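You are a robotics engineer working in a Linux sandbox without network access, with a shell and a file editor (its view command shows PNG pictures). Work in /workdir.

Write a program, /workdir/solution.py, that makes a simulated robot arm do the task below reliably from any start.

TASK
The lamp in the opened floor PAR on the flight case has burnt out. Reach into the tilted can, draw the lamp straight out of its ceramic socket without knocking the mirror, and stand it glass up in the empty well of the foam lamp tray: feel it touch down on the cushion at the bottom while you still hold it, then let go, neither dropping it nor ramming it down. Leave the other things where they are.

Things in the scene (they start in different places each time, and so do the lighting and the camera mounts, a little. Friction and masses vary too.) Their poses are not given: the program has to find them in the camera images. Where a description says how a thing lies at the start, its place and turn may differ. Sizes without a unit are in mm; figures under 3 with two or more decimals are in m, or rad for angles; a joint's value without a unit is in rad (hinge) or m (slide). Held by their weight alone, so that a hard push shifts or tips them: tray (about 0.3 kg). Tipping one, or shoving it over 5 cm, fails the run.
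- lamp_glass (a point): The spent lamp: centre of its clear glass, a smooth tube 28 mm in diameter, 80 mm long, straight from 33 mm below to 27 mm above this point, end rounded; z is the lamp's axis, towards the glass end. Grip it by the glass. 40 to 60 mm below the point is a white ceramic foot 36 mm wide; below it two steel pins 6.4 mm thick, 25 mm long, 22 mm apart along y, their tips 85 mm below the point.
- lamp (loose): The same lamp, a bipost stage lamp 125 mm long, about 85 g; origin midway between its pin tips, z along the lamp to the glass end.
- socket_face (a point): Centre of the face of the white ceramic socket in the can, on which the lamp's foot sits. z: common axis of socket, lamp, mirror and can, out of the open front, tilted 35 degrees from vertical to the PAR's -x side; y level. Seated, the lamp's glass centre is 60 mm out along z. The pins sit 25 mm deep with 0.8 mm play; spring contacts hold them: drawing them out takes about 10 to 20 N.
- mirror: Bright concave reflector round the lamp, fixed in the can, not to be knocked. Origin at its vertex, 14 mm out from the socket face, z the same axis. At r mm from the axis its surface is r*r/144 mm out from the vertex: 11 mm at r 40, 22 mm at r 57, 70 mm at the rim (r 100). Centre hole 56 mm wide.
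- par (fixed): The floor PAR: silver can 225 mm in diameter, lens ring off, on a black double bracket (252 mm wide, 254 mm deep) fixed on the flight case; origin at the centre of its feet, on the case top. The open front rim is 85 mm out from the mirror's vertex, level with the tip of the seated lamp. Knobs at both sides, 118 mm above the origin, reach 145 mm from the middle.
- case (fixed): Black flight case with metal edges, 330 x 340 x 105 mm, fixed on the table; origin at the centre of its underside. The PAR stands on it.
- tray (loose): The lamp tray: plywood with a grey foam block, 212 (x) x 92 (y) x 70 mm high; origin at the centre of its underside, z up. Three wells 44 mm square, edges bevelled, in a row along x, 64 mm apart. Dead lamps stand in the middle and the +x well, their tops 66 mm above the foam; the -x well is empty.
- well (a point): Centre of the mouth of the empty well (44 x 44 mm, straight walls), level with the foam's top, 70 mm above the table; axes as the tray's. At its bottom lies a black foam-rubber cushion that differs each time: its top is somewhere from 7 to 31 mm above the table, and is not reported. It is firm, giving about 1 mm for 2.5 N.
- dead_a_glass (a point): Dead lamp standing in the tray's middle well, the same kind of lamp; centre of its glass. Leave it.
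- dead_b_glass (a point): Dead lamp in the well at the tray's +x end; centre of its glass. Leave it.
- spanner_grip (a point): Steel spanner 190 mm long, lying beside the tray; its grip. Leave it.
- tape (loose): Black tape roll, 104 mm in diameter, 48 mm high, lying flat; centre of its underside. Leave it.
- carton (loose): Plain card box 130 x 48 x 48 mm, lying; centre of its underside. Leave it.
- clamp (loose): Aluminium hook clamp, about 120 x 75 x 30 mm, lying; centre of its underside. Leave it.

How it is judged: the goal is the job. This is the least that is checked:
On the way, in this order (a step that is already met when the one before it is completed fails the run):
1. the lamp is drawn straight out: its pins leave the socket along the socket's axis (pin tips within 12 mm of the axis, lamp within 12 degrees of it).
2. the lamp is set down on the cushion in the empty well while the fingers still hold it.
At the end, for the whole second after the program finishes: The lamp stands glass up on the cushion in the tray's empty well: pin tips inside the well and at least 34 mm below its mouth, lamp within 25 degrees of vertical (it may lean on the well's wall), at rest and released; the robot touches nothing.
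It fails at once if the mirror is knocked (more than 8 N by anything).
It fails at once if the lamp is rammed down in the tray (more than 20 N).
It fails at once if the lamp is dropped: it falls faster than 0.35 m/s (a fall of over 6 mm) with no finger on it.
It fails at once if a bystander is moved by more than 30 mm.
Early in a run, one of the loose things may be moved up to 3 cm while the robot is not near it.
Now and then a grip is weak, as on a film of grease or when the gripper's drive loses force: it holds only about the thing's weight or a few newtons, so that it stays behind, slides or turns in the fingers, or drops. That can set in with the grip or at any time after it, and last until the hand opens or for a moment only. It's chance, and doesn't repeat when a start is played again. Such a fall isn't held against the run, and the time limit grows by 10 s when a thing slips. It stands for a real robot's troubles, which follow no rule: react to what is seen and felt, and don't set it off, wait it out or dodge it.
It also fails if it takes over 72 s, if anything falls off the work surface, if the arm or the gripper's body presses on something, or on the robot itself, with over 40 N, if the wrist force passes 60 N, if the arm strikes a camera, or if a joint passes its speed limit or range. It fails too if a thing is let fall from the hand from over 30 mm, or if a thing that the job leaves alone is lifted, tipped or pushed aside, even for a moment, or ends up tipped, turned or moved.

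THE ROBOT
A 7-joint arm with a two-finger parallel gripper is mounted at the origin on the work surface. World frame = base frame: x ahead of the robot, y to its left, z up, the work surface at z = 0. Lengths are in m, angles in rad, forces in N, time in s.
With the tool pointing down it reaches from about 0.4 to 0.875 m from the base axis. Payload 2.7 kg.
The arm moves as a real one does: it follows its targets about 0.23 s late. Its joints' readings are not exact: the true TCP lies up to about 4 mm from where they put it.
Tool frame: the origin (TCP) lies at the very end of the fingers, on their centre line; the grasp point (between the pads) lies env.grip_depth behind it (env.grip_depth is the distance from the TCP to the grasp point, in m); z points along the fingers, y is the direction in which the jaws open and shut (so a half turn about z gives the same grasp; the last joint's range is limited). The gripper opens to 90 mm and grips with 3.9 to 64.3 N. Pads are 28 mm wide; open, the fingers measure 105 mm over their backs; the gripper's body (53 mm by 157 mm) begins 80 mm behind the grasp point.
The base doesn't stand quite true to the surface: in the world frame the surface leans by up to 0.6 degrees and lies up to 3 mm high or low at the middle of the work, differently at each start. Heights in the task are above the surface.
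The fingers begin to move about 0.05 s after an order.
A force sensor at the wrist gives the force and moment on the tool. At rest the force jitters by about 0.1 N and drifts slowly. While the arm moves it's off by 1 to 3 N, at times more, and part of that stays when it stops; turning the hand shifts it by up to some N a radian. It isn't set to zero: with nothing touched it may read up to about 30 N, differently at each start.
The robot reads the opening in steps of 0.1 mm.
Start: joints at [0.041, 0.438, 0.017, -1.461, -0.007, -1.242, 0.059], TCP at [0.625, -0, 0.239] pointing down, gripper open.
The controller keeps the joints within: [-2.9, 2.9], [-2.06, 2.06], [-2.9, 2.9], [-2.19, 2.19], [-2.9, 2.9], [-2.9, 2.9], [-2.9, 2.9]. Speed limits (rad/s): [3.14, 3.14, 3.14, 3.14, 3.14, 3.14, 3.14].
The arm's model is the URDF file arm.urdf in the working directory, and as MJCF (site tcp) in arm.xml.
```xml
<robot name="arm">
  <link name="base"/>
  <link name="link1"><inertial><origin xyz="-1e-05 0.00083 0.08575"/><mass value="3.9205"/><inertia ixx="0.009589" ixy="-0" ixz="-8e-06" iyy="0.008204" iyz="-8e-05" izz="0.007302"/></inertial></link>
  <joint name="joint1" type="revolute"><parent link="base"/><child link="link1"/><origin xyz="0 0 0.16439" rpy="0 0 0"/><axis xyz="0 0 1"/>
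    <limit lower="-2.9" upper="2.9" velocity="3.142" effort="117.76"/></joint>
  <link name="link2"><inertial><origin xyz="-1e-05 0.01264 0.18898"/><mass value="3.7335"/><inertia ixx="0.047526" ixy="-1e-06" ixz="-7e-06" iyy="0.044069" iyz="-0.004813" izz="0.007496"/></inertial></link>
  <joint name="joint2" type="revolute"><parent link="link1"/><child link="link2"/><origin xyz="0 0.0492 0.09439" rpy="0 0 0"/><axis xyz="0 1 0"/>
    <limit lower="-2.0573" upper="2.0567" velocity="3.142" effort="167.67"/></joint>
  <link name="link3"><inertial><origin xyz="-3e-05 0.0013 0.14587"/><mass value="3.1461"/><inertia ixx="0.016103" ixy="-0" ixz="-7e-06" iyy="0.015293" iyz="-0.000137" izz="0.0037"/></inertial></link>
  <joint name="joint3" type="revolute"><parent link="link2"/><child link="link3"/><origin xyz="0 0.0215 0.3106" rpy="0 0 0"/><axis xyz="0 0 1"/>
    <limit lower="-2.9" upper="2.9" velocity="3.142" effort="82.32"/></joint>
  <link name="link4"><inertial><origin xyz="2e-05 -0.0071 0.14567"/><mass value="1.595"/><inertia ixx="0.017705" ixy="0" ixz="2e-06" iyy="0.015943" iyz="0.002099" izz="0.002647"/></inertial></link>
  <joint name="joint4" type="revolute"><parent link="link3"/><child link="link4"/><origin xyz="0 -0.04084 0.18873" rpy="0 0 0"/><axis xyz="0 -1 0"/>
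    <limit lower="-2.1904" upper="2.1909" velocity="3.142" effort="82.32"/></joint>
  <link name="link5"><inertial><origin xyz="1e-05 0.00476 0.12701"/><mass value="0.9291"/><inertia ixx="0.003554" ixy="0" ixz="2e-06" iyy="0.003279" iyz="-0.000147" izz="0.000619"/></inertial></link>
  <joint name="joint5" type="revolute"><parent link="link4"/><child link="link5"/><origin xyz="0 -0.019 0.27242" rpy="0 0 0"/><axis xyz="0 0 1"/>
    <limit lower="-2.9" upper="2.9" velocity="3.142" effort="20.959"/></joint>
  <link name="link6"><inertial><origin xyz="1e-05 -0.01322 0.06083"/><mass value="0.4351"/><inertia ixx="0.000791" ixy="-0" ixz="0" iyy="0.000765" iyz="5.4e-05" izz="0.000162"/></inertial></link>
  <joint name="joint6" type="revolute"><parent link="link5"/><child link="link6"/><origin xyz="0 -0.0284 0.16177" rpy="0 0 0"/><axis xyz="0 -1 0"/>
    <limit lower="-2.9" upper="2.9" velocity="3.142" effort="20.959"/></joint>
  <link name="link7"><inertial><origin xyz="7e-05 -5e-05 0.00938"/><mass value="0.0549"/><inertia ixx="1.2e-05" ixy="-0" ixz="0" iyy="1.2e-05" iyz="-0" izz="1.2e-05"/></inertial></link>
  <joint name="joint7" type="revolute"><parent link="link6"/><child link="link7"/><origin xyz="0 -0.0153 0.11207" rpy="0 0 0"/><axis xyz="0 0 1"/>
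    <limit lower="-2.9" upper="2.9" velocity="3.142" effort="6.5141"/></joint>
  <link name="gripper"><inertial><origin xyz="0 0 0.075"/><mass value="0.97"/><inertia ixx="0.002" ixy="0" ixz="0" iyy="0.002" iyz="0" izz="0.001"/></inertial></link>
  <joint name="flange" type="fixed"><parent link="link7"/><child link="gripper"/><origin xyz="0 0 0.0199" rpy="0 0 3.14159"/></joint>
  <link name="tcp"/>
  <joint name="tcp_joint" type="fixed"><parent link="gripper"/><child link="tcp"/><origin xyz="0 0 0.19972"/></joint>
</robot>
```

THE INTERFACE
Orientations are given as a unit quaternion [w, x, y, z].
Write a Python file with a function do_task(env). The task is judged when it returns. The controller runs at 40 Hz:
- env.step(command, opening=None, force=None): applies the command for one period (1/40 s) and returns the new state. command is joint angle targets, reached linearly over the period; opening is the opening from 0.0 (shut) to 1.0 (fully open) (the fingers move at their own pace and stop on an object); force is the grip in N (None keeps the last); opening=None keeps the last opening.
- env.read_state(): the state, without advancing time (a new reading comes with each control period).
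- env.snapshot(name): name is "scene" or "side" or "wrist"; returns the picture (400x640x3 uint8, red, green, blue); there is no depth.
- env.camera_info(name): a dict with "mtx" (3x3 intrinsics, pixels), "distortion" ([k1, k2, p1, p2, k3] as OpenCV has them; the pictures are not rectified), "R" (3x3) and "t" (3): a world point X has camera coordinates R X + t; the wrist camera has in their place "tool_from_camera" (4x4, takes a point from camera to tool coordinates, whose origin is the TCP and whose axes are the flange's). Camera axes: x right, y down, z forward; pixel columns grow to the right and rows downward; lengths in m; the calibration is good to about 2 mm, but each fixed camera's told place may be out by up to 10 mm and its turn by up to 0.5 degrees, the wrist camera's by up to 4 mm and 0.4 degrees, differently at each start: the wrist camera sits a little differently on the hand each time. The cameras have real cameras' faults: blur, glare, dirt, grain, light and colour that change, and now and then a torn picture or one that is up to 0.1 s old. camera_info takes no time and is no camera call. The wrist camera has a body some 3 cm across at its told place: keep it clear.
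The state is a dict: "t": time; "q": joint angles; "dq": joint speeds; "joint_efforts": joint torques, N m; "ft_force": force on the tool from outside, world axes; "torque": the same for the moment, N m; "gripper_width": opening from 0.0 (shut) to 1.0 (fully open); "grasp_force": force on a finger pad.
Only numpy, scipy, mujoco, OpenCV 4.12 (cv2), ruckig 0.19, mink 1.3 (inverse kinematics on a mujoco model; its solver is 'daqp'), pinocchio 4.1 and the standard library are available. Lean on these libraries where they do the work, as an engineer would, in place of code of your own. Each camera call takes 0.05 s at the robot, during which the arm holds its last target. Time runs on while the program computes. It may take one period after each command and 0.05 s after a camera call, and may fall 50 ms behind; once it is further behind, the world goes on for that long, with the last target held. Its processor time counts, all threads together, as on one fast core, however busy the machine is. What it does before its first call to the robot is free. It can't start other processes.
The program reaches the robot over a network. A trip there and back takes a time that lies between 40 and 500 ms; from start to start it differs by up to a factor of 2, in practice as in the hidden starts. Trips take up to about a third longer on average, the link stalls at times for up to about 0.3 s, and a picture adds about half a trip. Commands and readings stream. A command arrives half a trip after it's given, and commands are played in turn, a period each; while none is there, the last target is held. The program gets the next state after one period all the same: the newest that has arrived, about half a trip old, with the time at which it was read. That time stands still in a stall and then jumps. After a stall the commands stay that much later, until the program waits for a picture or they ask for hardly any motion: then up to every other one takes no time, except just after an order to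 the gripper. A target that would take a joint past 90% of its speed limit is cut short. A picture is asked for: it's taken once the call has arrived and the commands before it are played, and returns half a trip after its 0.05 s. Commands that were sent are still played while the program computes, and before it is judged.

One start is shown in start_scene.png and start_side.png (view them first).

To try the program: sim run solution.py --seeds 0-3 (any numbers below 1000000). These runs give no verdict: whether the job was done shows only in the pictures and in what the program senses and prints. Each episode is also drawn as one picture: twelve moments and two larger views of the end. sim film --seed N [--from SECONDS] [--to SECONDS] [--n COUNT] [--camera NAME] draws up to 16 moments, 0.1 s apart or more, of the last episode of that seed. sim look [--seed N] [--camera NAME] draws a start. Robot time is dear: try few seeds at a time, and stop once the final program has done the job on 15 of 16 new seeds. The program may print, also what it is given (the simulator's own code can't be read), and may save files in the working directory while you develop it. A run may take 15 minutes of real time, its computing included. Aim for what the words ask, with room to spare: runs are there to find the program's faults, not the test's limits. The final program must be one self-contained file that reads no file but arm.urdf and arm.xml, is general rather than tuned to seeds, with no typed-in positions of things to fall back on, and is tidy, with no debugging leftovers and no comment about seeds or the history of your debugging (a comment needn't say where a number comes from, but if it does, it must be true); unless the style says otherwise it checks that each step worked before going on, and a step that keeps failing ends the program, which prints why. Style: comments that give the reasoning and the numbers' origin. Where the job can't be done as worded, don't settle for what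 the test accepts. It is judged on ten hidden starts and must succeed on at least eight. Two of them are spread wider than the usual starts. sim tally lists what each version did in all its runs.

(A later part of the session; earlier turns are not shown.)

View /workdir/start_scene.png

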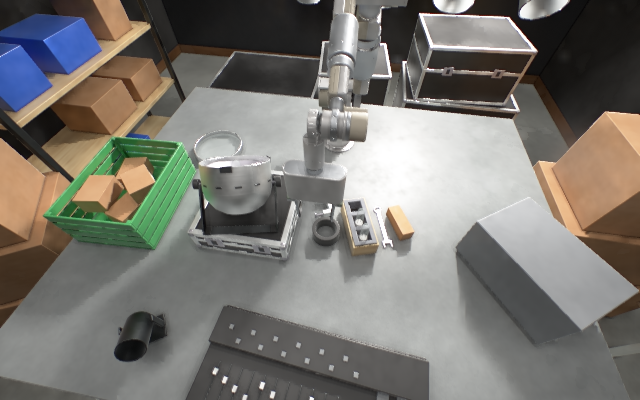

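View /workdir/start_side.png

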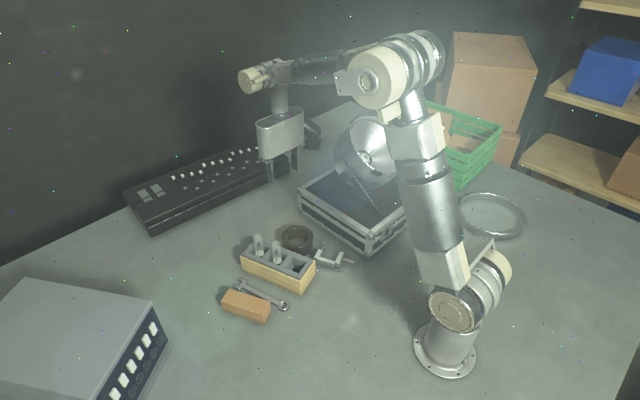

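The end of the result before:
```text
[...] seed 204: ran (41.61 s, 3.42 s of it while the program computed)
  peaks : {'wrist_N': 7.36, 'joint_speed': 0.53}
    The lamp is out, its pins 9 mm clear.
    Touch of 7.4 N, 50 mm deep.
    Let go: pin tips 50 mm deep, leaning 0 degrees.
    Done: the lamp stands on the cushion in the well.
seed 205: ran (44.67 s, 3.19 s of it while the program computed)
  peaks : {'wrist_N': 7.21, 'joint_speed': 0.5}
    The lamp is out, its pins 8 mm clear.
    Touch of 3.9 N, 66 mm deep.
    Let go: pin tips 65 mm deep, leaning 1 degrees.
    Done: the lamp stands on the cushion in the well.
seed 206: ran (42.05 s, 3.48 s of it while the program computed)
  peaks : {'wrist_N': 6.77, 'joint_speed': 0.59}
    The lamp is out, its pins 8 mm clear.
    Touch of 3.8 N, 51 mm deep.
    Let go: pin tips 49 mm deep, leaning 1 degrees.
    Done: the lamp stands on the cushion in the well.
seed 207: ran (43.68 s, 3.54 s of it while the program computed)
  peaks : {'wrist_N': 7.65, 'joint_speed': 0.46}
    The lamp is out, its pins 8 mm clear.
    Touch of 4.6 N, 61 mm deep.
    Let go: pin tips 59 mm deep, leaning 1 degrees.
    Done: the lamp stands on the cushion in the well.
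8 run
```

```bash
cd /workdir; sim run solution.py --seeds 208-215 | sed 's/(forces.*limit)//' | tee -a final.log | grep -v 'printed\|drawn,'; sim tally | tail -8; cp $(grep -o '/workdir/pics/film.*_201.png' final.log) m2.png; python3 -c "
import cv2;print(cv2.imread('m2.png').shape)"
```

View /workdir/m2.png

```text
seed 208: ran (43.85 s, 4.46 s of it while the program computed)
  peaks : {'wrist_N': 6.62, 'joint_speed': 0.44}
    The lamp is out, its pins 7 mm clear.
    Touch of 4.7 N, 50 mm deep.
    Let go: pin tips 47 mm deep, leaning 0 degrees.
    Done: the lamp stands on the cushion in the well.
seed 209: ran (43.94 s, 4.53 s of it while the program computed)
  peaks : {'wrist_N': 8.18, 'joint_speed': 0.38}
    The lamp is out, its pins 9 mm clear.
    Touch of 3.7 N, 55 mm deep.
    Let go: pin tips 53 mm deep, leaning 0 degrees.
    Done: the lamp stands on the cushion in the well.
seed 210: ran (46.26 s, 4.28 s of it while the program computed)
  peaks : {'wrist_N': 7.88, 'joint_speed': 0.6}
    The lamp is out, its pins 8 mm clear.
    Touch of 3.6 N, 63 mm deep.
    Let go: pin tips 64 mm deep, leaning 1 degrees.
    Done: the lamp stands on the cushion in the well.
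seed 211: ran (41.07 s, 3.64 s of it while the program computed)
  peaks : {'wrist_N': 7.73, 'joint_speed': 0.49}
    The lamp is out, its pins 8 mm clear.
    Touch of 4.3 N, 53 mm deep.
    Let go: pin tips 52 mm deep, leaning 0 degrees.
    Done: the lamp stands on the cushion in the well.
seed 212: ran (43.59 s, 4.35 s of it while the program computed)
  peaks : {'wrist_N': 7.46, 'joint_speed': 0.57}
    The lamp is out, its pins 12 mm clear.
    Touch of 4.2 N, 58 mm deep.
    Let go: pin tips 58 mm deep, leaning 0 degrees.
    Done: the lamp stands on the cushion in the well.
seed 213: ran (44.97 s, 3.29 s of it while the program computed)
  peaks : {'wrist_N': 7.72, 'joint_speed': 0.55}
    The lamp is out, its pins 8 mm clear.
    Touch of 2.4 N, 59 mm deep.
    Let go: pin tips 55 mm deep, leaning 0 degrees.
    Done: the lamp stands on the cushion in the well.
seed 214: ran (23.87 s, 3.65 s of it while the program computed)
  peaks : {'wrist_N': 1.82, 'joint_speed': 0.58}
    Stopped: the PAR's can was not found.
seed 215: ran (39.43 s, 3.41 s of it while the program computed)
  peaks : {'wrist_N': 7.74, 'joint_speed': 0.51}
    The lamp is out, its pins 8 mm clear.
    Touch of 3.9 N, 44 mm deep.
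    Let go: pin tips 42 mm deep, leaning 1 degrees.
    Done: the lamp stands on the cushion in the well.
8 run
version 8, dev.py: 6 runs, on seeds 10-15; peak wrist force 9 N, highest fall 0 mm, largest shift of a thing to be left alone 0 mm
version 9, dev.py: 6 runs, on seeds 11,16-20; peak wrist force 8 N, highest fall 0 mm, largest shift of a thing to be left alone 0 mm
version 10, devi.py: 3 runs, on seeds 6-8; peak wrist force 14 N, highest fall 21 mm, largest shift of a thing to be left alone 1 mm
version 11, devi.py: 3 runs, on seeds 6-8; peak wrist force 10 N, highest fall 26 mm, largest shift of a thing to be left alone 4 mm
version 12, devi.py: 1 runs, on seeds 6; peak wrist force 8 N, highest fall 27 mm, largest shift of a thing to be left alone 0 mm
version 13, solution.py: 8 runs, on seeds 100-107; peak wrist force 8 N, highest fall 0 mm, largest shift of a thing to be left alone 0 mm
version 14, dev.py: 1 runs, on seeds 107; peak wrist force 7 N, highest fall 0 mm, largest shift of a thing to be left alone 0 mm
version 15, solution.py as it stands: 16 runs, on seeds 200-215; peak wrist force 8 N, highest fall 0 mm, largest shift of a thing to be left alone 0 mm
(1125, 1200, 3)
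```

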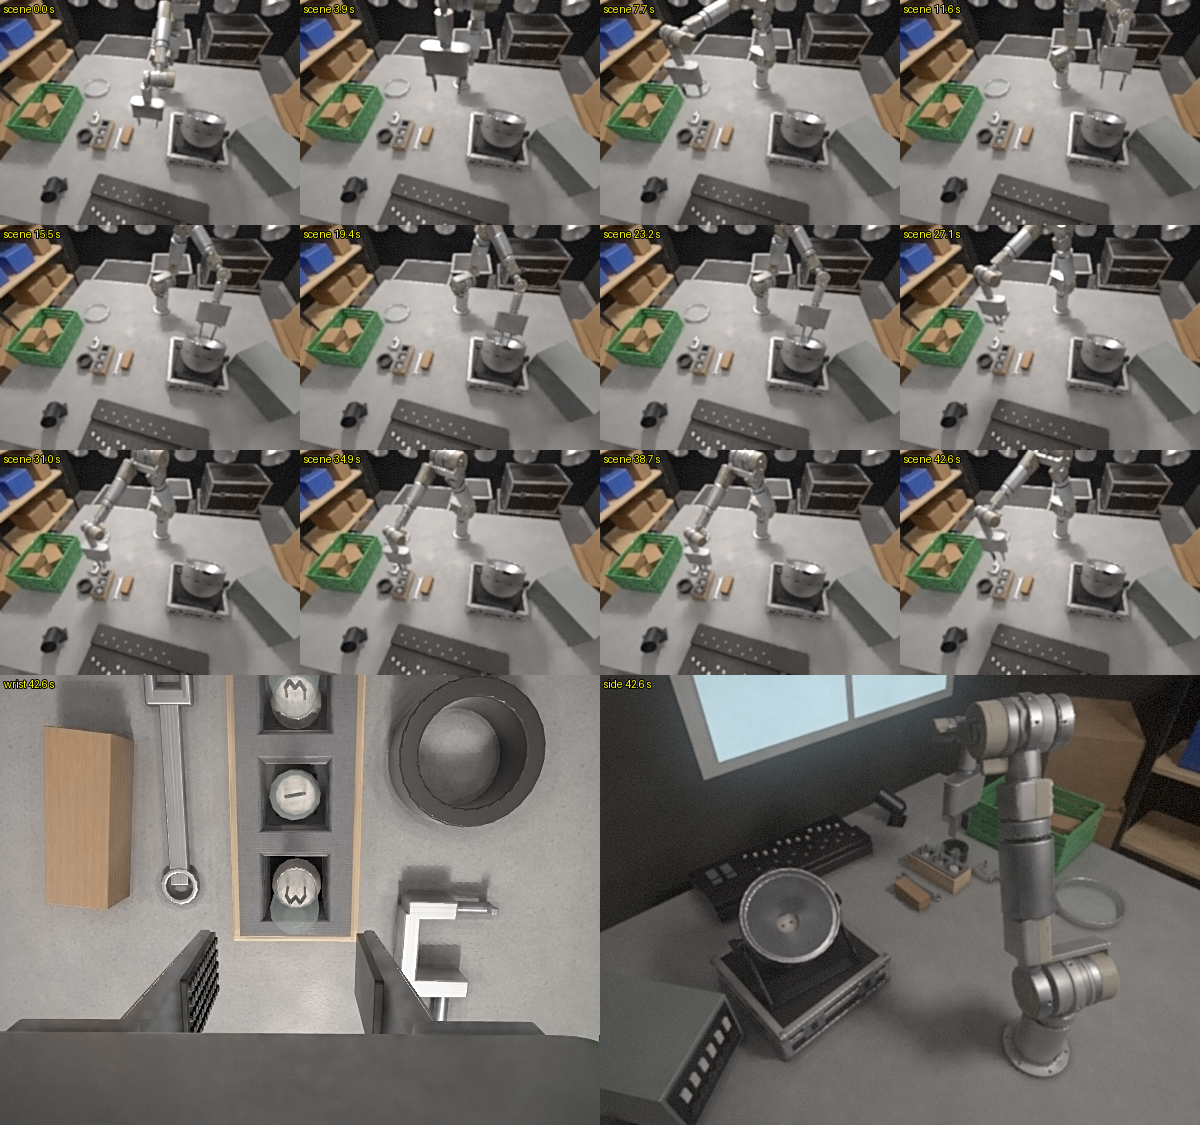

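```bash
cd /workdir; python3 -c "
import cv2,re,numpy as np
F=re.findall(r'/workdir/pics/film\S+',open('final.log').read())
a=[cv2.putText(cv2.imread(f)[675:1000,170:420].copy(),f[-7:-4],(2,315),0,.7,(0,0,255),2) for f in F]
cv2.imwrite('m.png',np.vstack([np.hstack(a[:8]),np.hstack(a[8:])]))"; sim film --seed 214 --from 11.5 --to 23.8 --n 12 --camera wrist; cp $(ls -t pics/part* | head -1) m2.png; grep -n -i 'DEV\|seed\|pickle\|open(' solution.py; sed -n 1,52p solution.py
```

View /workdir/m.png

View /workdir/m2.png

```text
picture: /workdir/pics/part_2_214.png
"""Draw the spent lamp out of the floor PAR and stand it in the tray's empty well.

1. The fixed cameras give rough places of the can and the tray.
2. The wrist camera confirms and measures both, and is itself corrected on the fingers.
3. The lamp is gripped by its glass and pulled along the socket's axis.
4. Above the tray, the well and the lamp in the fingers are measured again.
5. The lamp is lowered until the wrist feels the cushion, and only then let go.

Lengths are in m, angles in rad, forces in N.
"""
import cv2
import mink
import mujoco
import numpy as np
import ruckig
from scipy.optimize import least_squares
from scipy.spatial.transform import Rotation

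cv2.setNumThreads(1)  # processor time is charged for all threads together

# ---- Figures from the task description ----
DT = 1 / 40
STROKE = 0.090
CAN_TILT = np.radians(35)
RIM_TO_SOCKET = 0.085 + 0.014
PIN_LENGTH = 0.025
GLASS_CENTRE = 0.085    # along the lamp, from the pin tips
GLASS_WIDTH = 0.028
FOAM_TOP = 0.070
WELL_PITCH = 0.064
CUSHION_DEPTHS = (FOAM_TOP - 0.031, FOAM_TOP - 0.007)  # below the well's mouth

# ---- The PAR's build, measured in the camera pictures ----
RIM_HEIGHT = 0.278      # centre of the can's rim above the table
RIM_TO_CASE = 0.035     # from there to the case's centre, along the PAR's x

# ---- Choices ----
TRAVEL_HEIGHT = 0.43    # of the empty hand; the top of the can's rim is 0.34 m high
CARRY_HEIGHT = 0.385    # of the carried lamp's pin tips
CLEAR_WIDTH = 0.056     # opening that leaves 14 mm of room on each side of the glass
GRIP_FORCE = 50.0       # two pads draw 20 N even at a friction coefficient of 0.2
GRIP_RISE = 0.005       # above the glass's centre: fingertips 15 mm over the foam at the least
PITCHES = np.arange(0, 0.55, 0.04)  # of the hand against the lamp's axis, best first
TRAY_MOVES = 0.039      # 3 cm as told, plus the error of two measurements
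GOOD_FIT = 0.42         # share of edges matched: right fits reach 0.5 to 0.9, wrong ones about 0.3

DOWN = np.diag([1.0, -1.0, -1.0, 1.0])  # turns a z-up frame into a tool pointing at it


class Failure(Exception):
    """A step did not work and cannot be put right."""
```

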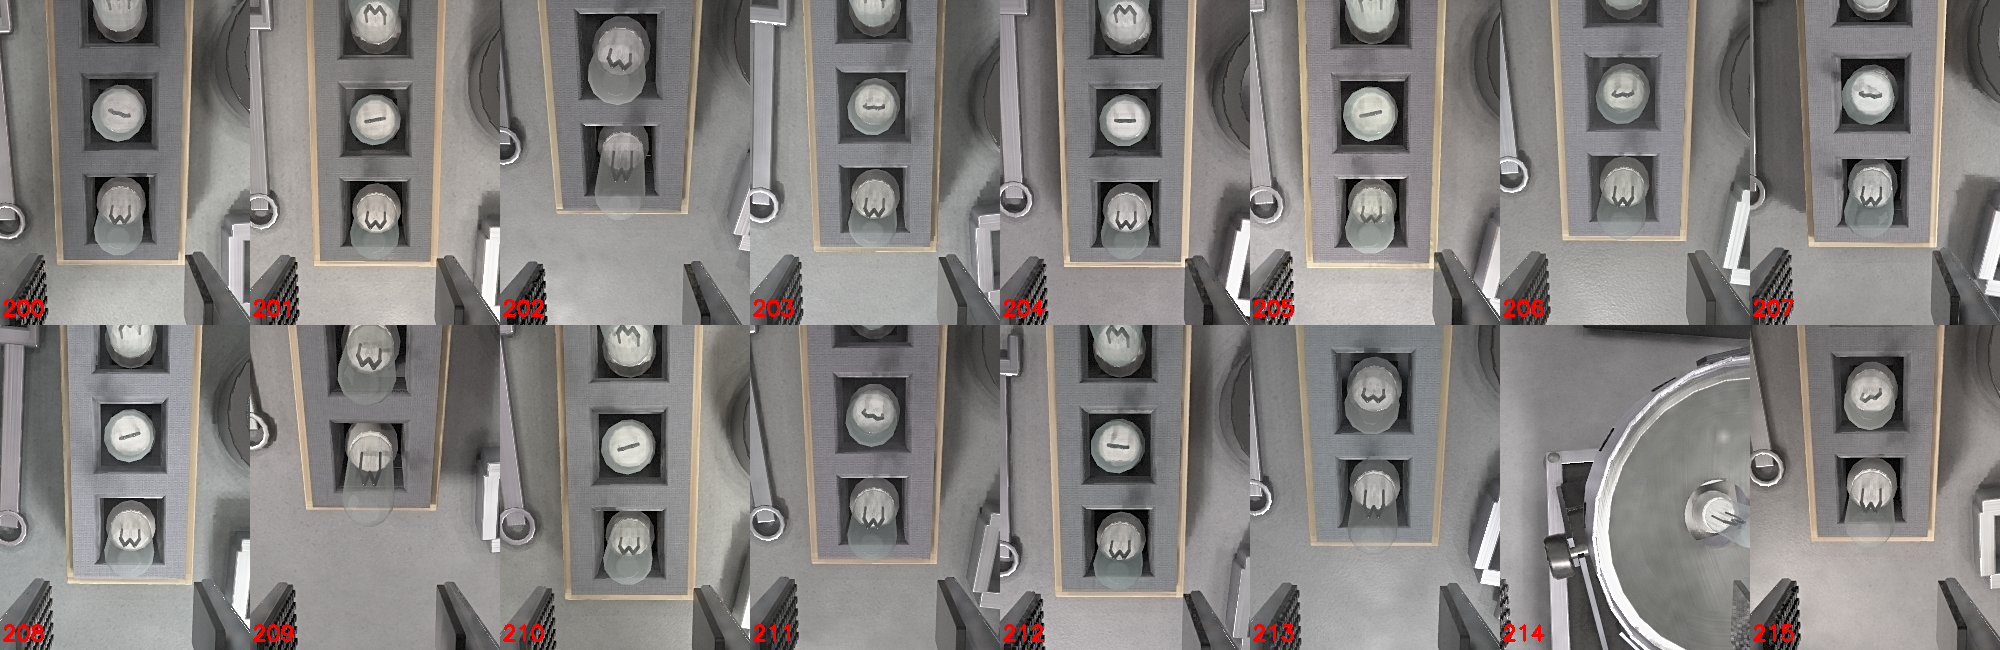

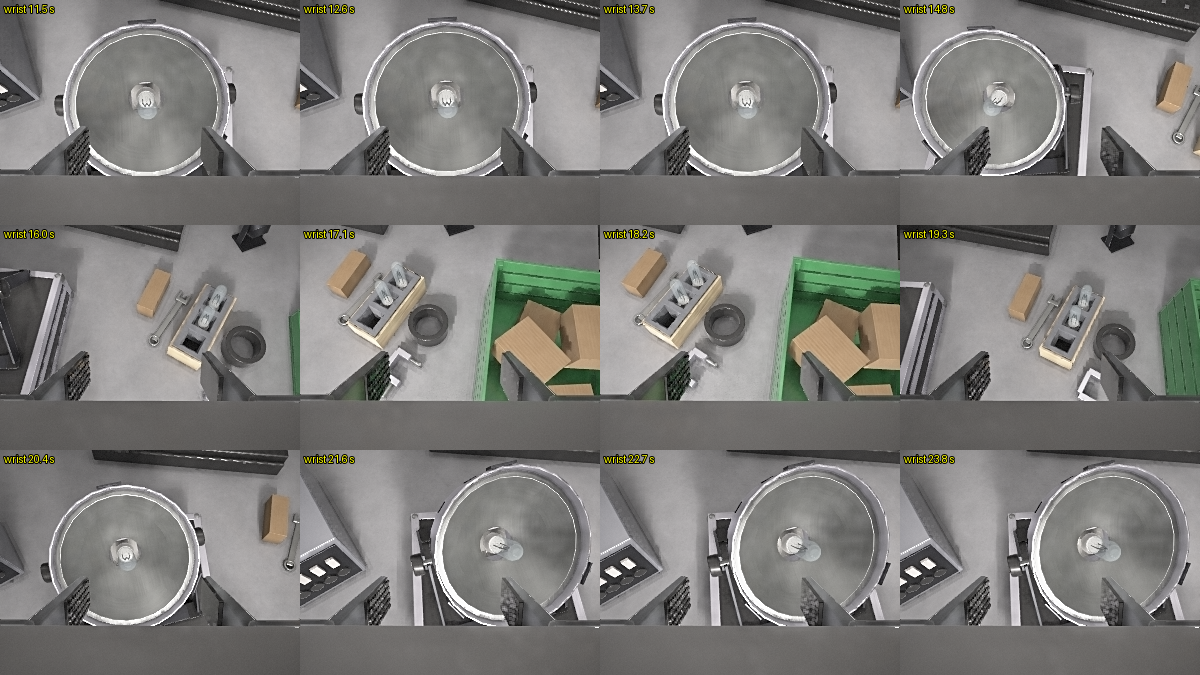

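```bash
cd /workdir; cat > t16.py <<'E'
from solution import *
import pickle,glob,base
np.set_printoptions(precision=2,suppress=True,linewidth=200)
A=base.Arm(None);rng=np.random.default_rng(0);bad=n=0
for f in sorted(glob.glob('data/r_*')):
    p=pickle.load(open(f,'rb'))[1][4];J=Job.__new__(Job);J.held=None;J.camera=p[2]['tool_from_camera']
    v=View(p[1],p[2]);v.tool=T=A.fk(p[3]['q']);g0=np.r_[(T@shift(z=.14))[:3,3],np.arctan2(T[0,1],-T[1,1])];V=J.in_world([v]);o=[]
    for k in range(6):
        g=g0+rng.uniform(-1,1,4)*[.005,.005,0,.05]
        x=search(V,placed(turn(y=-CAN_TILT),CAN_EDGES[::4]),g[:3]+grid(span(.039,.003),span(.039,.003),span(.008,.004)),g[3]+span(.3,.06),2.5)[0]
        c,q=J.fit_can(V,x);o.append((x[3]-c[3],q));bad+=q<GOOD_FIT;n+=1
    print(f[7:-4],*np.array(o).T)
print(bad,n)
E
python3 t16.py; cp $(sim look --seed 214 --camera wrist | cut -d' ' -f2) m.png
```

View /workdir/m.png

```text
102922 [-0.04 -0.04  0.11  0.01 -0.01  0.  ] [0.7  0.69 0.7  0.7  0.7  0.71]
105944 [-0.07  0.1  -0.08 -0.07 -0.08  0.12] [0.78 0.77 0.78 0.78 0.77 0.77]
106296 [-0.03  0.01  0.01  0.   -0.02 -0.03] [0.74 0.76 0.76 0.75 0.75 0.76]
106560 [ 0.02 -0.04 -0.07 -0.05 -0.05 -0.05] [0.74 0.74 0.75 0.74 0.74 0.74]
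108711 [-0.07 -0.06 -0.06  0.08  0.01 -0.09] [0.81 0.81 0.81 0.8  0.8  0.81]
111203 [0.04 0.07 0.05 0.08 0.08 0.06] [0.64 0.64 0.64 0.64 0.63 0.64]
114219 [0.09 0.1  0.08 0.07 0.05 0.09] [0.78 0.78 0.79 0.78 0.79 0.77]
116580 [ 0.07 -0.05  0.05 -0.06  0.06 -0.07] [0.62 0.64 0.62 0.63 0.62 0.62]
126233 [0.05 0.05 0.02 0.01 0.04 0.03] [0.72 0.72 0.71 0.73 0.72 0.73]
127034 [ 0.1   0.09 -0.08  0.07 -0.1   0.06] [0.79 0.8  0.8  0.8  0.81 0.81]
128044 [ 0.01 -0.   -0.06 -0.05 -0.02 -0.01] [0.64 0.64 0.64 0.67 0.64 0.65]
130659 [-0.1  -0.03 -0.02 -0.02 -0.07 -0.04] [0.76 0.76 0.77 0.76 0.76 0.76]
131653 [ 0.04 -0.03  0.05 -0.01 -0.   -0.04] [0.74 0.75 0.75 0.76 0.75 0.75]
131800 [-0.07  0.06  0.04  0.04 -0.07 -0.05] [0.69 0.68 0.7  0.69 0.69 0.69]
152506 [ 0.04 -0.    0.05  0.    0.02  0.01] [0.72 0.71 0.7  0.71 0.71 0.7 ]
78732 [ 0.   -0.06 -0.04  0.05 -0.03 -0.06] [0.69 0.68 0.68 0.7  0.68 0.68]
86704 [-0.03  0.06  0.06 -0.1  -0.07  0.01] [0.86 0.86 0.86 0.86 0.87 0.86]
86824 [0.09 0.08 0.1  0.09 0.15 0.08] [0.64 0.59 0.6  0.63 0.6  0.61]
87129 [0.1  0.11 0.11 0.15 0.12 0.15] [0.81 0.82 0.82 0.81 0.83 0.82]
88559 [ 0.01 -0.07 -0.07 -0.01 -0.06  0.01] [0.73 0.73 0.73 0.73 0.73 0.73]
92304 [-0.03 -0.02 -0.03 -0.02 -0.04 -0.04] [0.69 0.69 0.69 0.68 0.68 0.68]
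96616 [-0.    0.01 -0.   -0.01 -0.04 -0.  ] [0.81 0.81 0.81 0.81 0.81 0.81]
0 132
```

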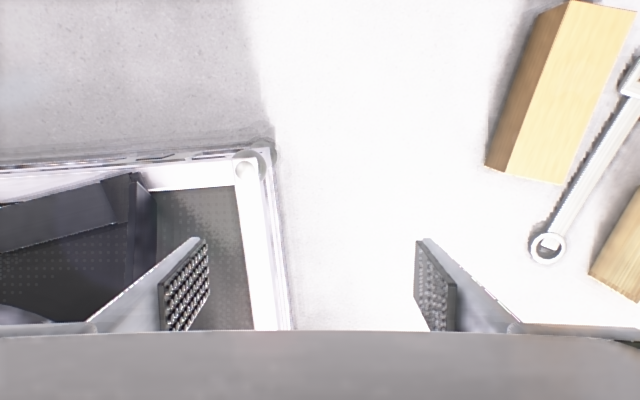

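```bash
cd /workdir; cat > t17.py <<'E'
from solution import *
import pickle,glob,base
A=base.Arm(None)
for f in sorted(glob.glob('data/r_*')):
    p=pickle.load(open(f,'rb'))[1][4];J=Job.__new__(Job);J.held=None;J.camera=p[2]['tool_from_camera'];T=A.fk(p[3]['q']);g=np.r_[(T@shift(z=.14))[:3,3],np.arctan2(T[0,1],-T[1,1])];o=[]
    m=np.median(p[1][90:280,220:420])
    for lev in (m,240,280,330):
        v=View((p[1]*(lev/m)).clip(0,255).astype(np.uint8),p[2]);v.tool=T;V=J.in_world([v])
        x=search(V,placed(turn(y=-CAN_TILT),CAN_EDGES[::4]),g[:3]+grid(span(.039,.003),span(.039,.003),span(.008,.004)),g[3]+span(.3,.06),2.5)[0]
        c,q=J.fit_can(V,x)
        if lev==m:c0=c
        o.append('q%.2f %.1fmm %+.2f(%+.2f)'%(q,np.linalg.norm((c-c0)[:3])*1e3,c[3]-c0[3],x[3]-c0[3]))
    print(f[7:-4],m,' | '.join(o))
E
python3 t17.py
```

```text
102922 74.0 q0.70 0.0mm +0.00(-0.01) | q0.53 0.7mm +0.02(+0.17) | q0.29 5.7mm -0.02(-0.01) | q0.22 4.9mm -0.00(-0.01)
105944 147.0 q0.80 0.0mm +0.00(-0.11) | q0.35 13.8mm +0.17(+0.19) | q0.36 6.6mm +0.12(+0.13) | q0.16 14.0mm +0.11(+0.13)
106296 162.0 q0.76 0.0mm +0.00(-0.01) | q0.68 0.6mm -0.01(-0.01) | q0.46 0.7mm -0.02(-0.01) | q0.24 6.8mm -0.15(-0.13)
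106560 154.0 q0.74 0.0mm +0.00(-0.04) | q0.67 0.3mm -0.01(-0.04) | q0.42 11.4mm -0.07(-0.04) | q0.23 16.2mm -0.06(-0.04)
108711 162.0 q0.81 0.0mm +0.00(-0.05) | q0.46 11.1mm +0.06(+0.13) | q0.35 13.9mm -0.08(-0.17) | q0.17 20.1mm -0.18(-0.23)
111203 236.0 q0.64 0.0mm +0.00(+0.10) | q0.62 0.3mm -0.00(+0.10) | q0.38 6.4mm +0.08(+0.10) | q0.22 9.0mm -0.11(-0.08)
114219 122.0 q0.77 0.0mm +0.00(+0.05) | q0.79 0.2mm -0.00(+0.11) | q0.39 10.9mm +0.01(+0.05) | q0.27 5.0mm -0.09(+0.05)
116580 101.0 q0.62 0.0mm +0.00(-0.08) | q0.66 1.3mm +0.03(+0.10) | q0.50 1.7mm +0.05(+0.10) | q0.17 9.4mm -0.43(-0.32)
126233 109.0 q0.72 0.0mm +0.00(+0.04) | q0.49 11.2mm -0.05(-0.08) | q0.32 1.5mm +0.05(+0.10) | q0.17 7.0mm +0.06(+0.10)
127034 165.0 q0.80 0.0mm +0.00(+0.08) | q0.76 0.4mm -0.00(-0.10) | q0.30 9.8mm +0.12(+0.14) | q0.24 9.9mm +0.11(+0.14)
128044 164.0 q0.65 0.0mm +0.00(-0.04) | q0.36 18.2mm +0.06(+0.14) | q0.28 20.8mm +0.41(+0.26) | q0.22 10.6mm +0.11(+0.08)
130659 111.0 q0.76 0.0mm +0.00(-0.07) | q0.80 0.5mm -0.01(-0.07) | q0.79 0.6mm -0.02(-0.07) | q0.70 0.7mm -0.01(-0.01)
131653 149.0 q0.75 0.0mm +0.00(+0.08) | q0.38 11.1mm +0.09(+0.20) | q0.28 5.8mm +0.04(+0.02) | q0.17 7.7mm -0.09(-0.04)
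131800 76.0 q0.69 0.0mm +0.00(+0.08) | q0.52 0.2mm -0.00(+0.08) | q0.36 9.3mm +0.10(+0.08) | q0.23 13.9mm -0.24(-0.22)
152506 80.0 q0.71 0.0mm +0.00(-0.02) | q0.44 14.4mm +0.08(+0.04) | q0.42 12.9mm +0.10(+0.10) | q0.26 24.1mm +0.44(+0.52)
78732 85.0 q0.69 0.0mm +0.00(+0.03) | q0.70 0.7mm +0.01(+0.03) | q0.35 7.3mm +0.01(-0.09) | q0.16 13.6mm +0.32(+0.33)
86704 179.0 q0.86 0.0mm +0.00(-0.02) | q0.43 11.7mm +0.12(+0.22) | q0.37 13.1mm +0.15(+0.22) | q0.30 1.1mm +0.03(+0.16)
86824 91.0 q0.63 0.0mm +0.00(+0.07) | q0.37 16.1mm +0.10(-0.05) | q0.38 16.9mm +0.08(-0.05) | q0.31 22.5mm +0.28(+0.25)
87129 153.0 q0.82 0.0mm +0.00(+0.15) | q0.60 0.8mm +0.01(+0.15) | q0.27 7.3mm +0.08(+0.09) | q0.21 7.1mm +0.06(+0.09)
88559 76.0 q0.73 0.0mm +0.00(-0.03) | q0.76 0.6mm -0.00(-0.03) | q0.36 16.4mm -0.02(-0.09) | q0.33 13.2mm -0.07(-0.09)
92304 171.0 q0.69 0.0mm +0.00(-0.07) | q0.71 0.4mm -0.01(-0.07) | q0.36 13.1mm +0.03(-0.01) | q0.25 14.2mm -0.00(-0.01)
96616 151.0 q0.81 0.0mm +0.00(+0.01) | q0.48 12.4mm +0.07(+0.07) | q0.39 12.7mm +0.05(-0.05) | q0.15 7.4mm +0.01(-0.05)
```

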